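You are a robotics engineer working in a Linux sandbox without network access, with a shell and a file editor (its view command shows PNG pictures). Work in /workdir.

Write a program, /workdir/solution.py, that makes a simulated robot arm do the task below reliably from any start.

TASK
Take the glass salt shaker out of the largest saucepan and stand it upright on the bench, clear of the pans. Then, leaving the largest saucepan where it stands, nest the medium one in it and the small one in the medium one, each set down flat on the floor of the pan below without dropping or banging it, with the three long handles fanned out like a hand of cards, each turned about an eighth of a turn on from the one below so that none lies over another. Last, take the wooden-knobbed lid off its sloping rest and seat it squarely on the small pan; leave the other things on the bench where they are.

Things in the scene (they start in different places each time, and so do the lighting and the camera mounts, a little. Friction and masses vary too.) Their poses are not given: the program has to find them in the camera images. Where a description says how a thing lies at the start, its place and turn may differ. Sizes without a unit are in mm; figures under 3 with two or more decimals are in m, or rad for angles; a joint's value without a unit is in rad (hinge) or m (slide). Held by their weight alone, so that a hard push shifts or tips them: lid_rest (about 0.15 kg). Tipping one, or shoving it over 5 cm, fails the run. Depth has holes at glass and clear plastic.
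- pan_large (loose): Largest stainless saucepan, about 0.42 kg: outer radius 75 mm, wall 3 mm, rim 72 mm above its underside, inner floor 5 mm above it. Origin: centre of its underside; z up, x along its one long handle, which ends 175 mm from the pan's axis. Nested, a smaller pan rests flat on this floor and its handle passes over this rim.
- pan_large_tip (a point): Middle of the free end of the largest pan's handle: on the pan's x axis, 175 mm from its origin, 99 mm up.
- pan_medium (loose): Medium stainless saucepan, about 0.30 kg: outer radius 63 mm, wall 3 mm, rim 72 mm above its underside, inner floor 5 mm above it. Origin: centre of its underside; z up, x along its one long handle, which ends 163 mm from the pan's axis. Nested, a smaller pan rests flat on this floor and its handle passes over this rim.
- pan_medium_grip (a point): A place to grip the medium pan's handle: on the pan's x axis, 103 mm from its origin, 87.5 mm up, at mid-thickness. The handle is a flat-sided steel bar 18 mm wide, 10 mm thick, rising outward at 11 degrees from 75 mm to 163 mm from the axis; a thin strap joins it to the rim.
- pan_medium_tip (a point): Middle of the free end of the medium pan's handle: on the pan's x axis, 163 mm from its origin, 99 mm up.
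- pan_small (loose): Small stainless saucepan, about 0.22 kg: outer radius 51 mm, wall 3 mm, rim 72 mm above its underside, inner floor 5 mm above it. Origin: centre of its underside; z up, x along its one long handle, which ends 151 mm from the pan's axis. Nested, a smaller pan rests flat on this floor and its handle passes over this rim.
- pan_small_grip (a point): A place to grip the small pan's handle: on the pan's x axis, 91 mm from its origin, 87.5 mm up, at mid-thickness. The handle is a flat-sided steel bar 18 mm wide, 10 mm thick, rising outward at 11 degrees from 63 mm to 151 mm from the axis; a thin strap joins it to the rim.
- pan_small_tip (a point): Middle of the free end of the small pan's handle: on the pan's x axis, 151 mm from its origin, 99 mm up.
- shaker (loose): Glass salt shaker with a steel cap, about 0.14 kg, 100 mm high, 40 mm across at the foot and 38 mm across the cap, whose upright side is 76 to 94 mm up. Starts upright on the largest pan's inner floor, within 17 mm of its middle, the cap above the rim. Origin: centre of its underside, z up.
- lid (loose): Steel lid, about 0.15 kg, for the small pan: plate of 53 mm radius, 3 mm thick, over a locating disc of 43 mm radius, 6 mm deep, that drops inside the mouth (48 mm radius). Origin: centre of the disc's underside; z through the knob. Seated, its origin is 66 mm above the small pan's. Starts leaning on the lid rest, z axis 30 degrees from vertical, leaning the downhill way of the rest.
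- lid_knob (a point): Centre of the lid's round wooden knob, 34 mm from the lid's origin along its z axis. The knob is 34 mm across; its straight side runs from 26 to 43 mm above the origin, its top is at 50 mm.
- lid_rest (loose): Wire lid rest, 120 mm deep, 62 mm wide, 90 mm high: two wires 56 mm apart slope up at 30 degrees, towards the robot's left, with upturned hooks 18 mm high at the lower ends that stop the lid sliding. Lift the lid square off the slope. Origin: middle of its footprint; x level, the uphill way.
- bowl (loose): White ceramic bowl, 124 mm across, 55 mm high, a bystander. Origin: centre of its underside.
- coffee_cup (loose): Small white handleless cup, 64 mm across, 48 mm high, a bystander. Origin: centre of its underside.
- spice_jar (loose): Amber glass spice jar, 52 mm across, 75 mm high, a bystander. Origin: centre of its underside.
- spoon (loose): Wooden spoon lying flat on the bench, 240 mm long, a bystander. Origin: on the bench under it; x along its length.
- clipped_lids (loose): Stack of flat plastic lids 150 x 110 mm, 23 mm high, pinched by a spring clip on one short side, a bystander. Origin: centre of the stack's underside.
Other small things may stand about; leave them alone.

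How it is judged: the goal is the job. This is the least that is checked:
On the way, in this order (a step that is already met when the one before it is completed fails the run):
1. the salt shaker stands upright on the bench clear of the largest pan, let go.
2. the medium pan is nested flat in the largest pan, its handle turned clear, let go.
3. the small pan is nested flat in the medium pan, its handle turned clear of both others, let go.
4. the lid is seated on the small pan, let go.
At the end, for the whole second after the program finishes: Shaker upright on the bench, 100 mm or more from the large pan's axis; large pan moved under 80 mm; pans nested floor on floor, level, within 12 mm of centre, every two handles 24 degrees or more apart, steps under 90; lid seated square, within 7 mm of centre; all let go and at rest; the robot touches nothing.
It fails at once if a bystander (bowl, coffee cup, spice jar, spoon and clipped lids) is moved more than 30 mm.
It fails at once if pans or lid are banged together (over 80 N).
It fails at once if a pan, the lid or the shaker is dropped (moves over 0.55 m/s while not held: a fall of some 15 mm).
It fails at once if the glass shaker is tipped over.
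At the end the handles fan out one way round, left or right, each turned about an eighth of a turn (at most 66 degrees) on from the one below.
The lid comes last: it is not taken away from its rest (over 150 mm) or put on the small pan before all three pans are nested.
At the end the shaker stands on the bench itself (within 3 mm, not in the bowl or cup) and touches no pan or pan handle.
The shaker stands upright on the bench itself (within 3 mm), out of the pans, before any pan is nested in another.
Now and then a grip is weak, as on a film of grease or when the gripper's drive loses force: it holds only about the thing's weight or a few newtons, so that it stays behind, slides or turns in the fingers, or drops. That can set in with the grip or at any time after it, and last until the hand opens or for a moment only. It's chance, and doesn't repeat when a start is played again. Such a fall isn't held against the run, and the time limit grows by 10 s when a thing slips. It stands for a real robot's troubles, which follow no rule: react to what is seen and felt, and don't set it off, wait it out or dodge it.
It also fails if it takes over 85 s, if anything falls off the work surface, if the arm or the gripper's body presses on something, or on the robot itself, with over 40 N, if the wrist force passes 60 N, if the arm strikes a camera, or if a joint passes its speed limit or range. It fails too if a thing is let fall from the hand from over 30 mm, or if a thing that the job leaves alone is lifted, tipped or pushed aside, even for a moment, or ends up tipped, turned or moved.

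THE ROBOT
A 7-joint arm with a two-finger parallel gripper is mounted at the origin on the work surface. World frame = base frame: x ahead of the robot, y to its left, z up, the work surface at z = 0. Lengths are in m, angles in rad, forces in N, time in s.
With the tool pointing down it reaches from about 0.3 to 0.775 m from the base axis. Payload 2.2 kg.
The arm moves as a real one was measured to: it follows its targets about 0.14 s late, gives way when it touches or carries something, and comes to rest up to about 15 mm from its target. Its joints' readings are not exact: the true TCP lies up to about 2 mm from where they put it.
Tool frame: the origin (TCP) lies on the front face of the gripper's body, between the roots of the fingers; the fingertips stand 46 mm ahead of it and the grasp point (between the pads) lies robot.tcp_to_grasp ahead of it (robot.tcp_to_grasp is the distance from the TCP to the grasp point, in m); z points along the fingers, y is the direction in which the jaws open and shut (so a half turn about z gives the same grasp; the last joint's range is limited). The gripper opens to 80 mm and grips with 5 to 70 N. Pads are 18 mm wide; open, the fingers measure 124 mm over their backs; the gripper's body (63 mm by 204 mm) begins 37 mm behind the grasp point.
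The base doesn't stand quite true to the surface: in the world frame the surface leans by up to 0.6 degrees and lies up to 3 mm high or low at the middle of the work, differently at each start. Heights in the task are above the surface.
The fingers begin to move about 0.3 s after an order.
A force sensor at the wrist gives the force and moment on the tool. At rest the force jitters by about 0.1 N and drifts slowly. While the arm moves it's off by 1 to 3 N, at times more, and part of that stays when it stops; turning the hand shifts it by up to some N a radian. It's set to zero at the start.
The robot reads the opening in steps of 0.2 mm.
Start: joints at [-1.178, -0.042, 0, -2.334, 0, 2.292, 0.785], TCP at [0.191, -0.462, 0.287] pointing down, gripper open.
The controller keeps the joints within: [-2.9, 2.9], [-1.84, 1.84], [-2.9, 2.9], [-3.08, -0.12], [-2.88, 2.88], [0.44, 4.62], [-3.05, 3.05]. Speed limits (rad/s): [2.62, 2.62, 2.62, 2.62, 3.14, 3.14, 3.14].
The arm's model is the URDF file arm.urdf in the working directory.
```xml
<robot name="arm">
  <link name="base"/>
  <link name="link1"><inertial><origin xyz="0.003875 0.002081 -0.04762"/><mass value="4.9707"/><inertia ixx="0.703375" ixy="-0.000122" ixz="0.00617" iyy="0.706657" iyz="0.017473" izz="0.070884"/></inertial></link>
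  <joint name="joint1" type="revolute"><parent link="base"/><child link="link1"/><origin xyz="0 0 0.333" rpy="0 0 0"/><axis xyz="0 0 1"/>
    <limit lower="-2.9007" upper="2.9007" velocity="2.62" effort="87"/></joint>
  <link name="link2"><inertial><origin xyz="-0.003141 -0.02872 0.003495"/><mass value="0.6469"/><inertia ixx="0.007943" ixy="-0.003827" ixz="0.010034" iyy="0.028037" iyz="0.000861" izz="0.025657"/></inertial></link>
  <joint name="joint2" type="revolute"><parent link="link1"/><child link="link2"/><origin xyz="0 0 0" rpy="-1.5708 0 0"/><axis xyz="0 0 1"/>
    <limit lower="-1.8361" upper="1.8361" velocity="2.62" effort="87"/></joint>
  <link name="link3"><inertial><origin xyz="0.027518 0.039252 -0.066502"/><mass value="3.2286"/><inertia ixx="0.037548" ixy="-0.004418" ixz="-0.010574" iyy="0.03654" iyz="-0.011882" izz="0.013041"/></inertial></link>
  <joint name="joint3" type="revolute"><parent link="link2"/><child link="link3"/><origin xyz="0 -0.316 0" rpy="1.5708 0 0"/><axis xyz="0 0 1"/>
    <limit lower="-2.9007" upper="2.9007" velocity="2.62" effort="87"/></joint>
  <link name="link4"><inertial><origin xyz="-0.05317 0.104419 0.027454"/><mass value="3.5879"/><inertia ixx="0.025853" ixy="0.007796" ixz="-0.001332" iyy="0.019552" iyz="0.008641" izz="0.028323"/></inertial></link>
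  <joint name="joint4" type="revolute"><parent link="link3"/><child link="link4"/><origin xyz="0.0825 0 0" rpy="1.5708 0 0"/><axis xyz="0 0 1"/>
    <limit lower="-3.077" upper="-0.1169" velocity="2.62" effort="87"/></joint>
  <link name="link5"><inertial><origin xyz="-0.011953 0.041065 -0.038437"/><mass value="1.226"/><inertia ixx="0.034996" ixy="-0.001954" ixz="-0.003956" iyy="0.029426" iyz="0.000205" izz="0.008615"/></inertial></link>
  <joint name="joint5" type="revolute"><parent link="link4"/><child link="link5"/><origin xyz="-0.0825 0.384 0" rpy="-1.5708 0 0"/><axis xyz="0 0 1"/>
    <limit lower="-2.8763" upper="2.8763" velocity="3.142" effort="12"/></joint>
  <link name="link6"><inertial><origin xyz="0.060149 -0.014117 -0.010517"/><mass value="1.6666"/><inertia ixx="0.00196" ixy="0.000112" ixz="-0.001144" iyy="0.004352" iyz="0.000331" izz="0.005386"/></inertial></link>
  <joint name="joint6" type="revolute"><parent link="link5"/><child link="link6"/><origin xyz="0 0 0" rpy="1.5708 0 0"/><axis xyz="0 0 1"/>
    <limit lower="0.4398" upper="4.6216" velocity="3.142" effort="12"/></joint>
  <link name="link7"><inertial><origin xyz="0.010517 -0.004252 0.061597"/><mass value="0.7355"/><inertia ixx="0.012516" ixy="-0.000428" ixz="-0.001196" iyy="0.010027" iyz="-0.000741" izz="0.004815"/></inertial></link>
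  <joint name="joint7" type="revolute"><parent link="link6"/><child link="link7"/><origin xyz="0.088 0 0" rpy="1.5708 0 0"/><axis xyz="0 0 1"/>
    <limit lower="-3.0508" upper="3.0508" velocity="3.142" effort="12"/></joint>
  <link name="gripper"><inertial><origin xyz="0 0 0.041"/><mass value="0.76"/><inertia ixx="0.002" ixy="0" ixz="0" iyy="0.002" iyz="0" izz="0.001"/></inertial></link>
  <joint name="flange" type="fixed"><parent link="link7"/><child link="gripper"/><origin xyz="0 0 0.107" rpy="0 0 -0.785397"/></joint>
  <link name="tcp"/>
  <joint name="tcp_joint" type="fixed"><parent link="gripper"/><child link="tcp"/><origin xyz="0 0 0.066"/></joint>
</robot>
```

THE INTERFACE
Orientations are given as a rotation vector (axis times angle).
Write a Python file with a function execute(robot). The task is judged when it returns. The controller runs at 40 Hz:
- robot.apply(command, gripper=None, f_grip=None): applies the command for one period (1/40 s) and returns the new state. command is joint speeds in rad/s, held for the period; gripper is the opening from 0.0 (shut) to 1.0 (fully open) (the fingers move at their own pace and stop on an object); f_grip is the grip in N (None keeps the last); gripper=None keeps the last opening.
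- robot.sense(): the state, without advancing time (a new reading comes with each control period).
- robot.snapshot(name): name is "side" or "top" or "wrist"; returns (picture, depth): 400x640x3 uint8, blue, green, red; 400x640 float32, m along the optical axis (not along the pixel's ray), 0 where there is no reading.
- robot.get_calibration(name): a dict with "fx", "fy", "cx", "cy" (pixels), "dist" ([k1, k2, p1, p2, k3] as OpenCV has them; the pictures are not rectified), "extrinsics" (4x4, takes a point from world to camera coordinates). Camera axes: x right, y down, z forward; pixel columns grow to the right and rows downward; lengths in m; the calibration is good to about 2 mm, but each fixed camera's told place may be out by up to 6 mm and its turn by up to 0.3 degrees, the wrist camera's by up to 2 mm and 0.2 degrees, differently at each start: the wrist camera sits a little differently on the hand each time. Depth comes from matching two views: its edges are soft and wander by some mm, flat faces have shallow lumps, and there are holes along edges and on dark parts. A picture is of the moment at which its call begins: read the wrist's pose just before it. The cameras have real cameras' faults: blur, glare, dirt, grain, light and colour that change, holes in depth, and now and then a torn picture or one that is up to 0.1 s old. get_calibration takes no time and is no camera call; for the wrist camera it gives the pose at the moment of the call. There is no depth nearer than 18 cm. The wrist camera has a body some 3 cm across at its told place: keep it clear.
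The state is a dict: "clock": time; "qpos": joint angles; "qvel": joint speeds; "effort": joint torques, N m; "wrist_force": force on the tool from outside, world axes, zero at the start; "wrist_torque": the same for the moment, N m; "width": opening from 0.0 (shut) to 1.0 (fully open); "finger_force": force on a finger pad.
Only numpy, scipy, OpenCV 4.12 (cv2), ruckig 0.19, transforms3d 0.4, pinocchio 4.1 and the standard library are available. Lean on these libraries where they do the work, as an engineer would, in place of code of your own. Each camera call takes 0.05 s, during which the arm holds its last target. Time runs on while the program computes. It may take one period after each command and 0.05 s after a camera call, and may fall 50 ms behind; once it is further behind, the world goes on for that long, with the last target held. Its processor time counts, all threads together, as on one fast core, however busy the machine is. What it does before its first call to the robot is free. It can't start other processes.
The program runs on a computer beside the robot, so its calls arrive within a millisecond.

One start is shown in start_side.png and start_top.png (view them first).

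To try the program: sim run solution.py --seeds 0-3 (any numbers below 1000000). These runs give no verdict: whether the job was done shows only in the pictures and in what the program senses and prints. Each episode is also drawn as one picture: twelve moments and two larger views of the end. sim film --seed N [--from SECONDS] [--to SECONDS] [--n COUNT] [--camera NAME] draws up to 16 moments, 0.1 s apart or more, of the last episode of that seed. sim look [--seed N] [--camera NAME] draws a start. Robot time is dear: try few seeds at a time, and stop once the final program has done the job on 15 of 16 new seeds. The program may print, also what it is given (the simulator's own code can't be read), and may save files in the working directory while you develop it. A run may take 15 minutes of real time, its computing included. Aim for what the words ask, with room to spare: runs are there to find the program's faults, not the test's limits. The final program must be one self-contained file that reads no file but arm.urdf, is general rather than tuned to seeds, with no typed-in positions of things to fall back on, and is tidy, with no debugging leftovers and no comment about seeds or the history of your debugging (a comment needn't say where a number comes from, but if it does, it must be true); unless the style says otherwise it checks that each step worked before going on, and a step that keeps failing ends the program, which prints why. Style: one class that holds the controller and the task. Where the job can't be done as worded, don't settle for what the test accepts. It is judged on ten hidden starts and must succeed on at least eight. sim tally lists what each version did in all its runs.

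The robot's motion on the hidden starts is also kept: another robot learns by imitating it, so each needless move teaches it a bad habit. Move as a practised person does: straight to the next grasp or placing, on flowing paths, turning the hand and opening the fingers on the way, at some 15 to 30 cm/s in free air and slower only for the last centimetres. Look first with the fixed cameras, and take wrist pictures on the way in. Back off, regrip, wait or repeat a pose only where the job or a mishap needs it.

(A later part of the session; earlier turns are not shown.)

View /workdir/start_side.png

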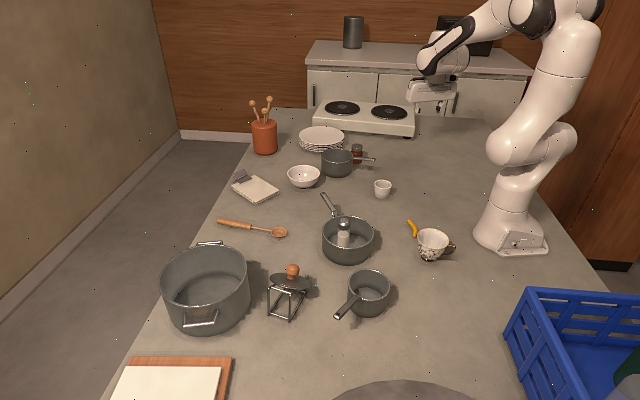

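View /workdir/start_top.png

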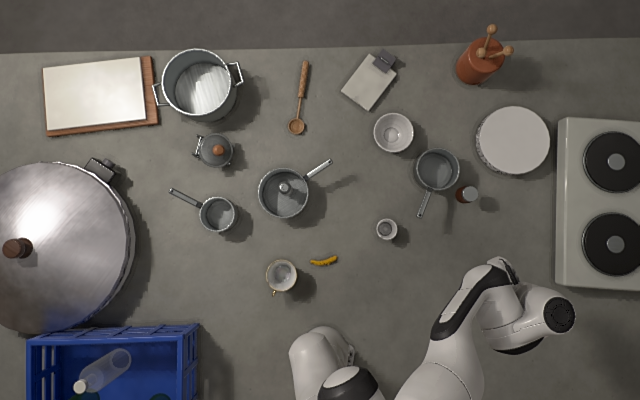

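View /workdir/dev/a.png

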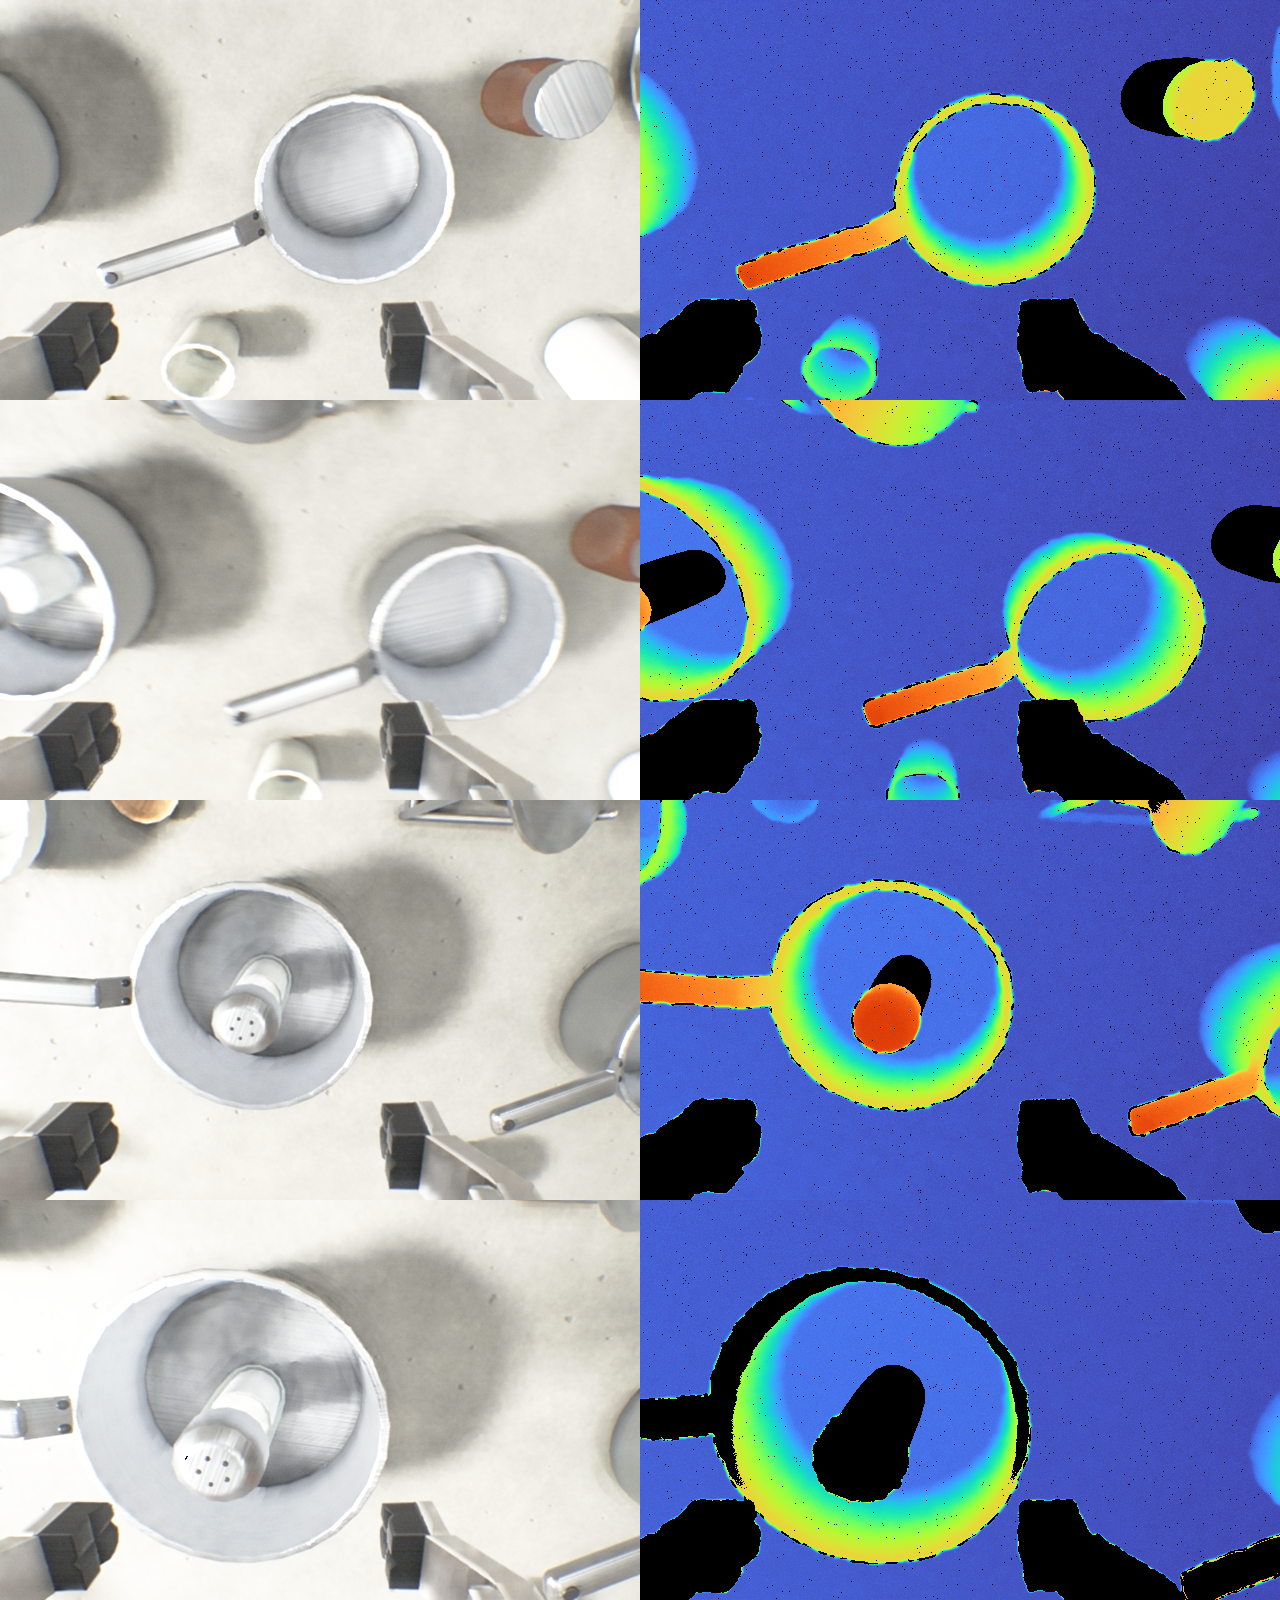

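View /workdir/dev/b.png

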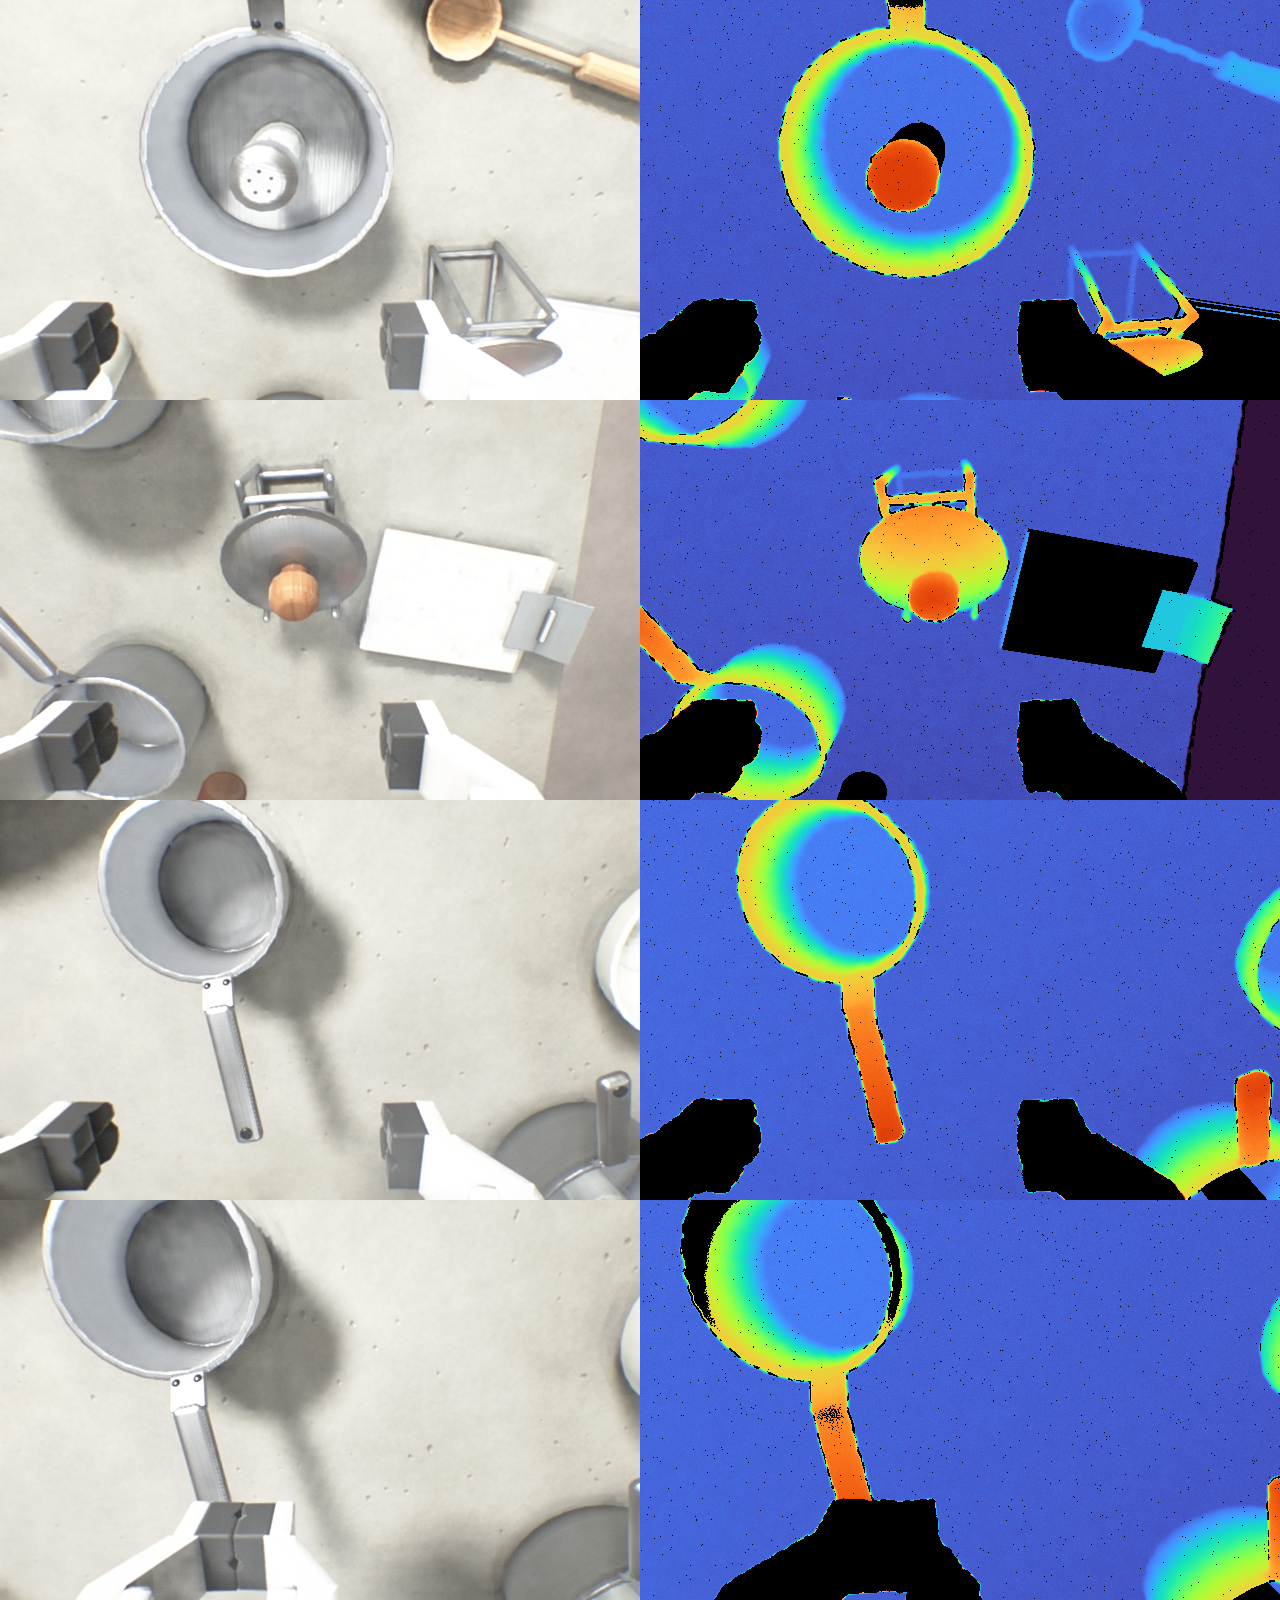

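```bash
cd /workdir; cat > dev/fit.py <<'E'
from util import *
import pinocchio as pin
from ident import fk,m,D,F
from scipy.optimize import least_squares
np.set_printoptions(precision=3,suppress=True,linewidth=200)
log,pics=pickle.load(open('data/ident.pkl','rb'))
q=np.array([s['qpos'] for s in log]);qt=np.array([s['qt'] for s in log]);v=np.array([s['qvel'] for s in log]);t=np.array([s['clock'] for s in log])
tau=np.array([s['effort']-pin.computeGeneralizedGravity(m,D,s['qpos']) for s in log])
ok=np.ones(len(t),bool); 
for i in np.where(np.diff(t)>.03)[0]: ok[i-1:i+6]=0
ok[:5]=0
vt=np.gradient(qt,axis=0)*40; vb=np.vstack([np.zeros(7),np.diff(qt,axis=0)*40])
for fr in ('tcp','gripper'):
  J=np.array([pin.computeFrameJacobian(m,D,x,m.getFrameId(fr),pin.LOCAL_WORLD_ALIGNED).copy() for x in q])
  def mat(a): return np.diag(a[:7])+np.einsum('nij,i,nik->njk',J,np.repeat(a[7:9],3),J)
  def res(p):
    K=mat(p[:9]);B=mat(p[9:18])
    return (np.einsum('njk,nk->nj',K,qt-p[18]*vb-q)-np.einsum('njk,nk->nj',B,v)+p[19:26]-tau)[ok].ravel()
  r=least_squares(res,np.r_[40,30,50,25,35,25,10,400,15,4,6,5,5,3,2,1,37,2,0,np.zeros(7)])
  print(fr,r.x,r.fun.reshape(-1,7).std(0))
a=np.gradient(v,axis=0)*40
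dyn=np.array([pin.rnea(m,D,*x)-pin.computeGeneralizedGravity(m,D,x[0]) for x in zip(q,v,a)])
for j in range(7):
    k=ok&(abs(v[:,j])>.015)
    if k.sum()<10: continue
    A=np.c_[np.sign(v[k,j]),v[k,j],a[k,j],np.ones(k.sum())]; c=np.linalg.lstsq(A,(tau-dyn)[k,j])[0]
    print(j,c,((tau-dyn)[k,j]-A@c).std())
E
python3 dev/fit.py
```

```text
tcp [ 43.75   38.796  50.448  21.788 699.196  25.383  11.854 380.355  12.123   5.349   6.72    2.651   5.325  -4.976   1.346   1.215  34.687   1.582   0.023  -0.184  -0.151  -0.166  -0.018  -0.005
  -0.01   -0.066] [0.062 0.077 0.07  0.131 0.072 0.136 0.04 ]
gripper [ 39.61   30.165  50.457  25.348 770.916  24.028  10.384 406.086  14.269   4.929   5.922   4.62    5.621  -2.054   2.009   1.022  36.544   1.836   0.025  -0.176  -0.158  -0.182   0.022   0.018
  -0.002  -0.069] [0.058 0.068 0.059 0.06  0.037 0.039 0.036]
0 [ 0.8   -0.373  0.04  -0.113] 0.21698556332959817
1 [ 1.498 -0.036  0.412 -1.458] 0.1448640367643863
2 [ 0.383  8.23   0.205 -0.171] 0.09175563649551957
3 [ 0.854 -0.091  0.11   0.597] 0.08936566239588736
5 [ 0.503 -0.011  0.063  0.023] 0.0367985653446669
6 [ 0.39  -0.032  0.031  0.013] 0.03486956092375663
```

```bash
cd /workdir; cat > dev/prof.py <<'E'
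from util import *
from scipy.optimize import least_squares
from scipy.spatial.transform import Rotation as Rot
np.set_printoptions(precision=4,suppress=True,linewidth=200)
log,pics=pickle.load(open('data/ident.pkl','rb'))
def box(*d):
    d=np.array(d); return np.linalg.norm(np.maximum(d,0),axis=0)+np.minimum(d.max(0),0)
def ring(p,r0,r1,z0,z1):
    r=np.hypot(p[:,0],p[:,1]); return box(np.maximum(r0-r,r-r1),np.maximum(z0-p[:,2],p[:,2]-z1))
def pan(R):
    def f(p):
        c,s=np.cos(.192),np.sin(.192); x=p[:,0]-R-.056; z=p[:,2]-.0906
        return np.min([ring(p,R-.003,R,0,.072),ring(p,-1,R,0,.005),box(abs(c*x+s*z)-.0448,abs(p[:,1])-.009,abs(c*z-s*x)-.005)],0)
    return f
lid=lambda p:np.minimum(ring(p,-1,.053,.006,.009),ring(p,-1,.009,.028,.042)-.008)
sh=lambda p:ring(p,-1,.013,.076,.094)-.006
def fit(f,k,x0,sel=lambda L:L[:,2]>.002,tp=1e-3):
    s,cal,im,D=pics[k]; P=cloud(cal,D)[D>0]; x=np.array(x0,float)
    loc=lambda x,P:Rot.from_rotvec(x[3:]).apply(P-x[:3],inverse=True)
    for g in (.025,.01,.004):
        L=loc(x,P); Q=P[(abs(f(L))<g)&((P[:,2]>.02)|(np.hypot(L[:,0],L[:,1])<.04))][::5]
        x=least_squares(lambda x:np.r_[f(loc(x,Q)),tp*(x-x0)[3:5]],x,loss='soft_l1',f_scale=.001).x
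    print(k,x,len(Q),f(loc(x,Q)).std(),f(loc(x,Q)).mean(), Rot.from_rotvec(x[3:]).as_matrix()[:,2]); return loc(x,P)
def plot(a,b):
    im=np.zeros((500,800,3),'u1'); im[::40]=60; im[:,::40]=60
    i=(440-b*4000).astype(int); j=(a*4000).astype(int); m=(i>=0)&(i<500)&(j>=0)&(j<800); im[i[m],j[m]]=255; return im
out=[]
for k in (0,1): L=fit(pan(.063),k,[.54,-.27,0,0,0,1.9])
m=abs(L[:,1])<.006; out.append(plot(L[m,0],L[m,2])); m=(L[:,0]<0); out.append(plot(np.hypot(L[m,0],L[m,1]),L[m,2]))
for k in (2,3,4,5,6): L=fit(pan(.075),k,[.56,.02,0,0,0,1.4])
for k in (3,4,6): L=fit(sh,k,[.56,.02,.005,0,0,0],tp=10)
out.append(plot(np.hypot(L[:,0],L[:,1]),L[:,2]))
L=fit(lid,7,[.69,-.13,.07,.52,0,0]); out.append(plot(np.hypot(L[:,0],L[:,1]),L[:,2]))
cv2.imwrite('dev/a.png',np.vstack([np.hstack(out[:2]),np.hstack(out[2:])]))
d=pickle.load(open('data/s0.pkl','rb')); a,b=d['top'][2],d['top2'][2]; m=(a>0)&(b>0); print('frame diff',np.median(abs(a-b)[m])*1.48/1.41, (a==0).mean(),((a==0)&(b==0)).mean())
E
python3 dev/prof.py
```

View /workdir/dev/a.png

```text
0 [ 0.5225 -0.2886  0.0024 -0.0019 -0.0145  1.8523] 4720 0.0009698714317484285 -5.9656700668743585e-05 [-0.0088 -0.009   0.9999]
1 [ 0.5224 -0.2888  0.0068 -0.027   0.0129  1.8547] 4929 0.0009752871491545536 -0.00016792684744306382 [-0.012   0.0229  0.9997]
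2 [ 0.5462  0.0176  0.0044  0.0005 -0.0072  1.4684] 5168 0.000963720285175681 -0.00016779996294260873 [-0.0046 -0.0047  1.    ]
3 [ 0.5443  0.0197  0.0042  0.005  -0.0052  1.4472] 5053 0.0007663422766855142 0.000156912447649011 [-0.0005 -0.0066  1.    ]
4 [ 0.5443  0.0197  0.0042  0.0045 -0.0052  1.4467] 5071 0.0007674560644211933 0.0001516776196490245 [-0.0008 -0.0062  1.    ]
5 [ 0.5444  0.0194  0.0091  0.0047  0.0036 -1.5765] 6140 0.0006824238946733772 0.00011870153022653024 [-0.0007 -0.0053  1.    ]
6 [0.5463 0.0195 0.0092 0.003  0.0002 1.4484] 5004 0.0007716527538712835 0.0001701066994032191 [ 0.002 -0.002  1.   ]
3 [ 0.5441  0.0185  0.0085 -0.     -0.     -0.2261] 724 0.0010567516861371819 -7.113403526550822e-05 [-0.  0.  1.]
4 [ 0.5442  0.0185  0.0085  0.      0.     -0.7049] 724 0.0010436571235355966 -7.228825171798516e-05 [ 0. -0.  1.]
6 [ 0.5466  0.0172  0.0085 -0.     -0.      0.6317] 798 0.001082757808877597 -0.0001142156621290698 [-0.  0.  1.]
7 [ 0.6939 -0.1526  0.0629  0.5298 -0.0001 -0.0479] 2372 0.001255590081946734 0.00012683971971651716 [-0.0125 -0.5051  0.863 ]
frame diff 0.0040921695 0.05381640625 0.03569921875
```

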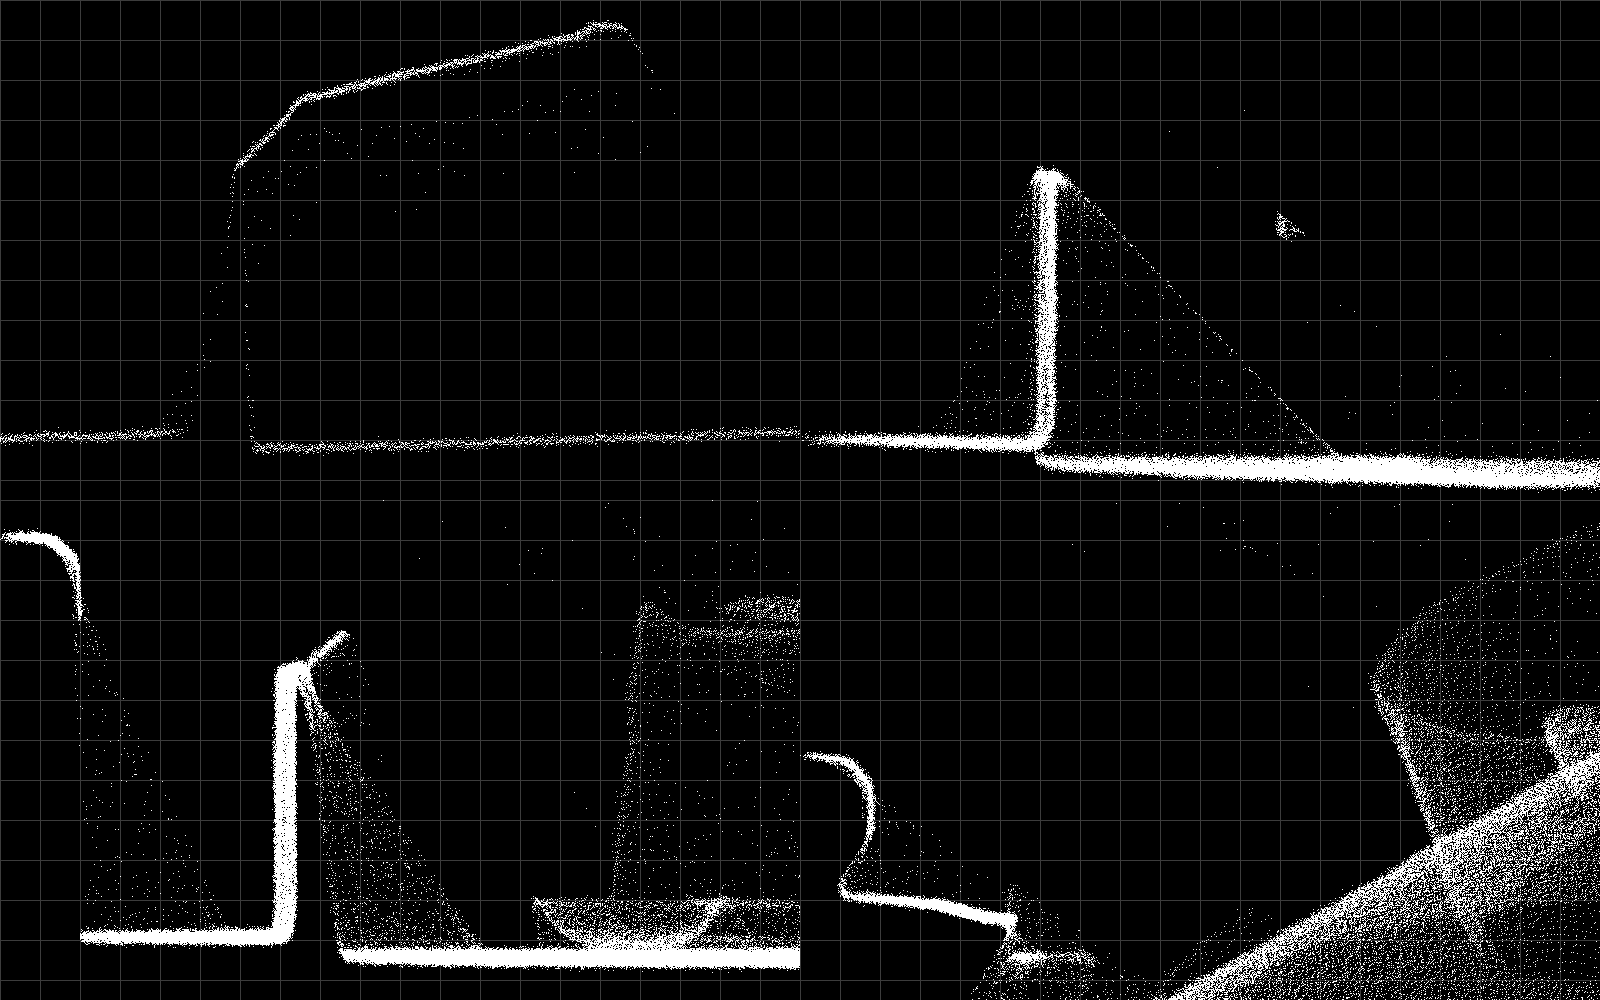

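```bash
cd /workdir; time sim look --seed 10 --camera top; ls pics; for s in $(seq 11 33); do sim look --seed $s --camera top >/dev/null; done; ls pics; python3 - <<'E'
import cv2,glob,numpy as np
f=sorted(glob.glob('pics/*look*')); print(cv2.imread(f[0]).shape)
ims=[cv2.resize(cv2.imread(x),(640,400))[60:310,130:510] for x in f][:24]
cv2.imwrite('dev/a.png',np.vstack([np.hstack(ims[i:i+4]) for i in range(0,24,4)]))
E
```

View /workdir/dev/a.png

```text
picture: /workdir/pics/look_1.png
film_11_0.png
look_1.png
film_11_0.png
look_1.png
look_10.png
look_11.png
look_12.png
look_13.png
look_14.png
look_15.png
look_16.png
look_17.png
look_18.png
look_19.png
look_2.png
look_20.png
look_21.png
look_22.png
look_23.png
look_24.png
look_3.png
look_4.png
look_5.png
look_6.png
look_7.png
look_8.png
look_9.png
(400, 640, 3)

real	0m7.714s
user	0m0.034s
sys	0m0.022s
```

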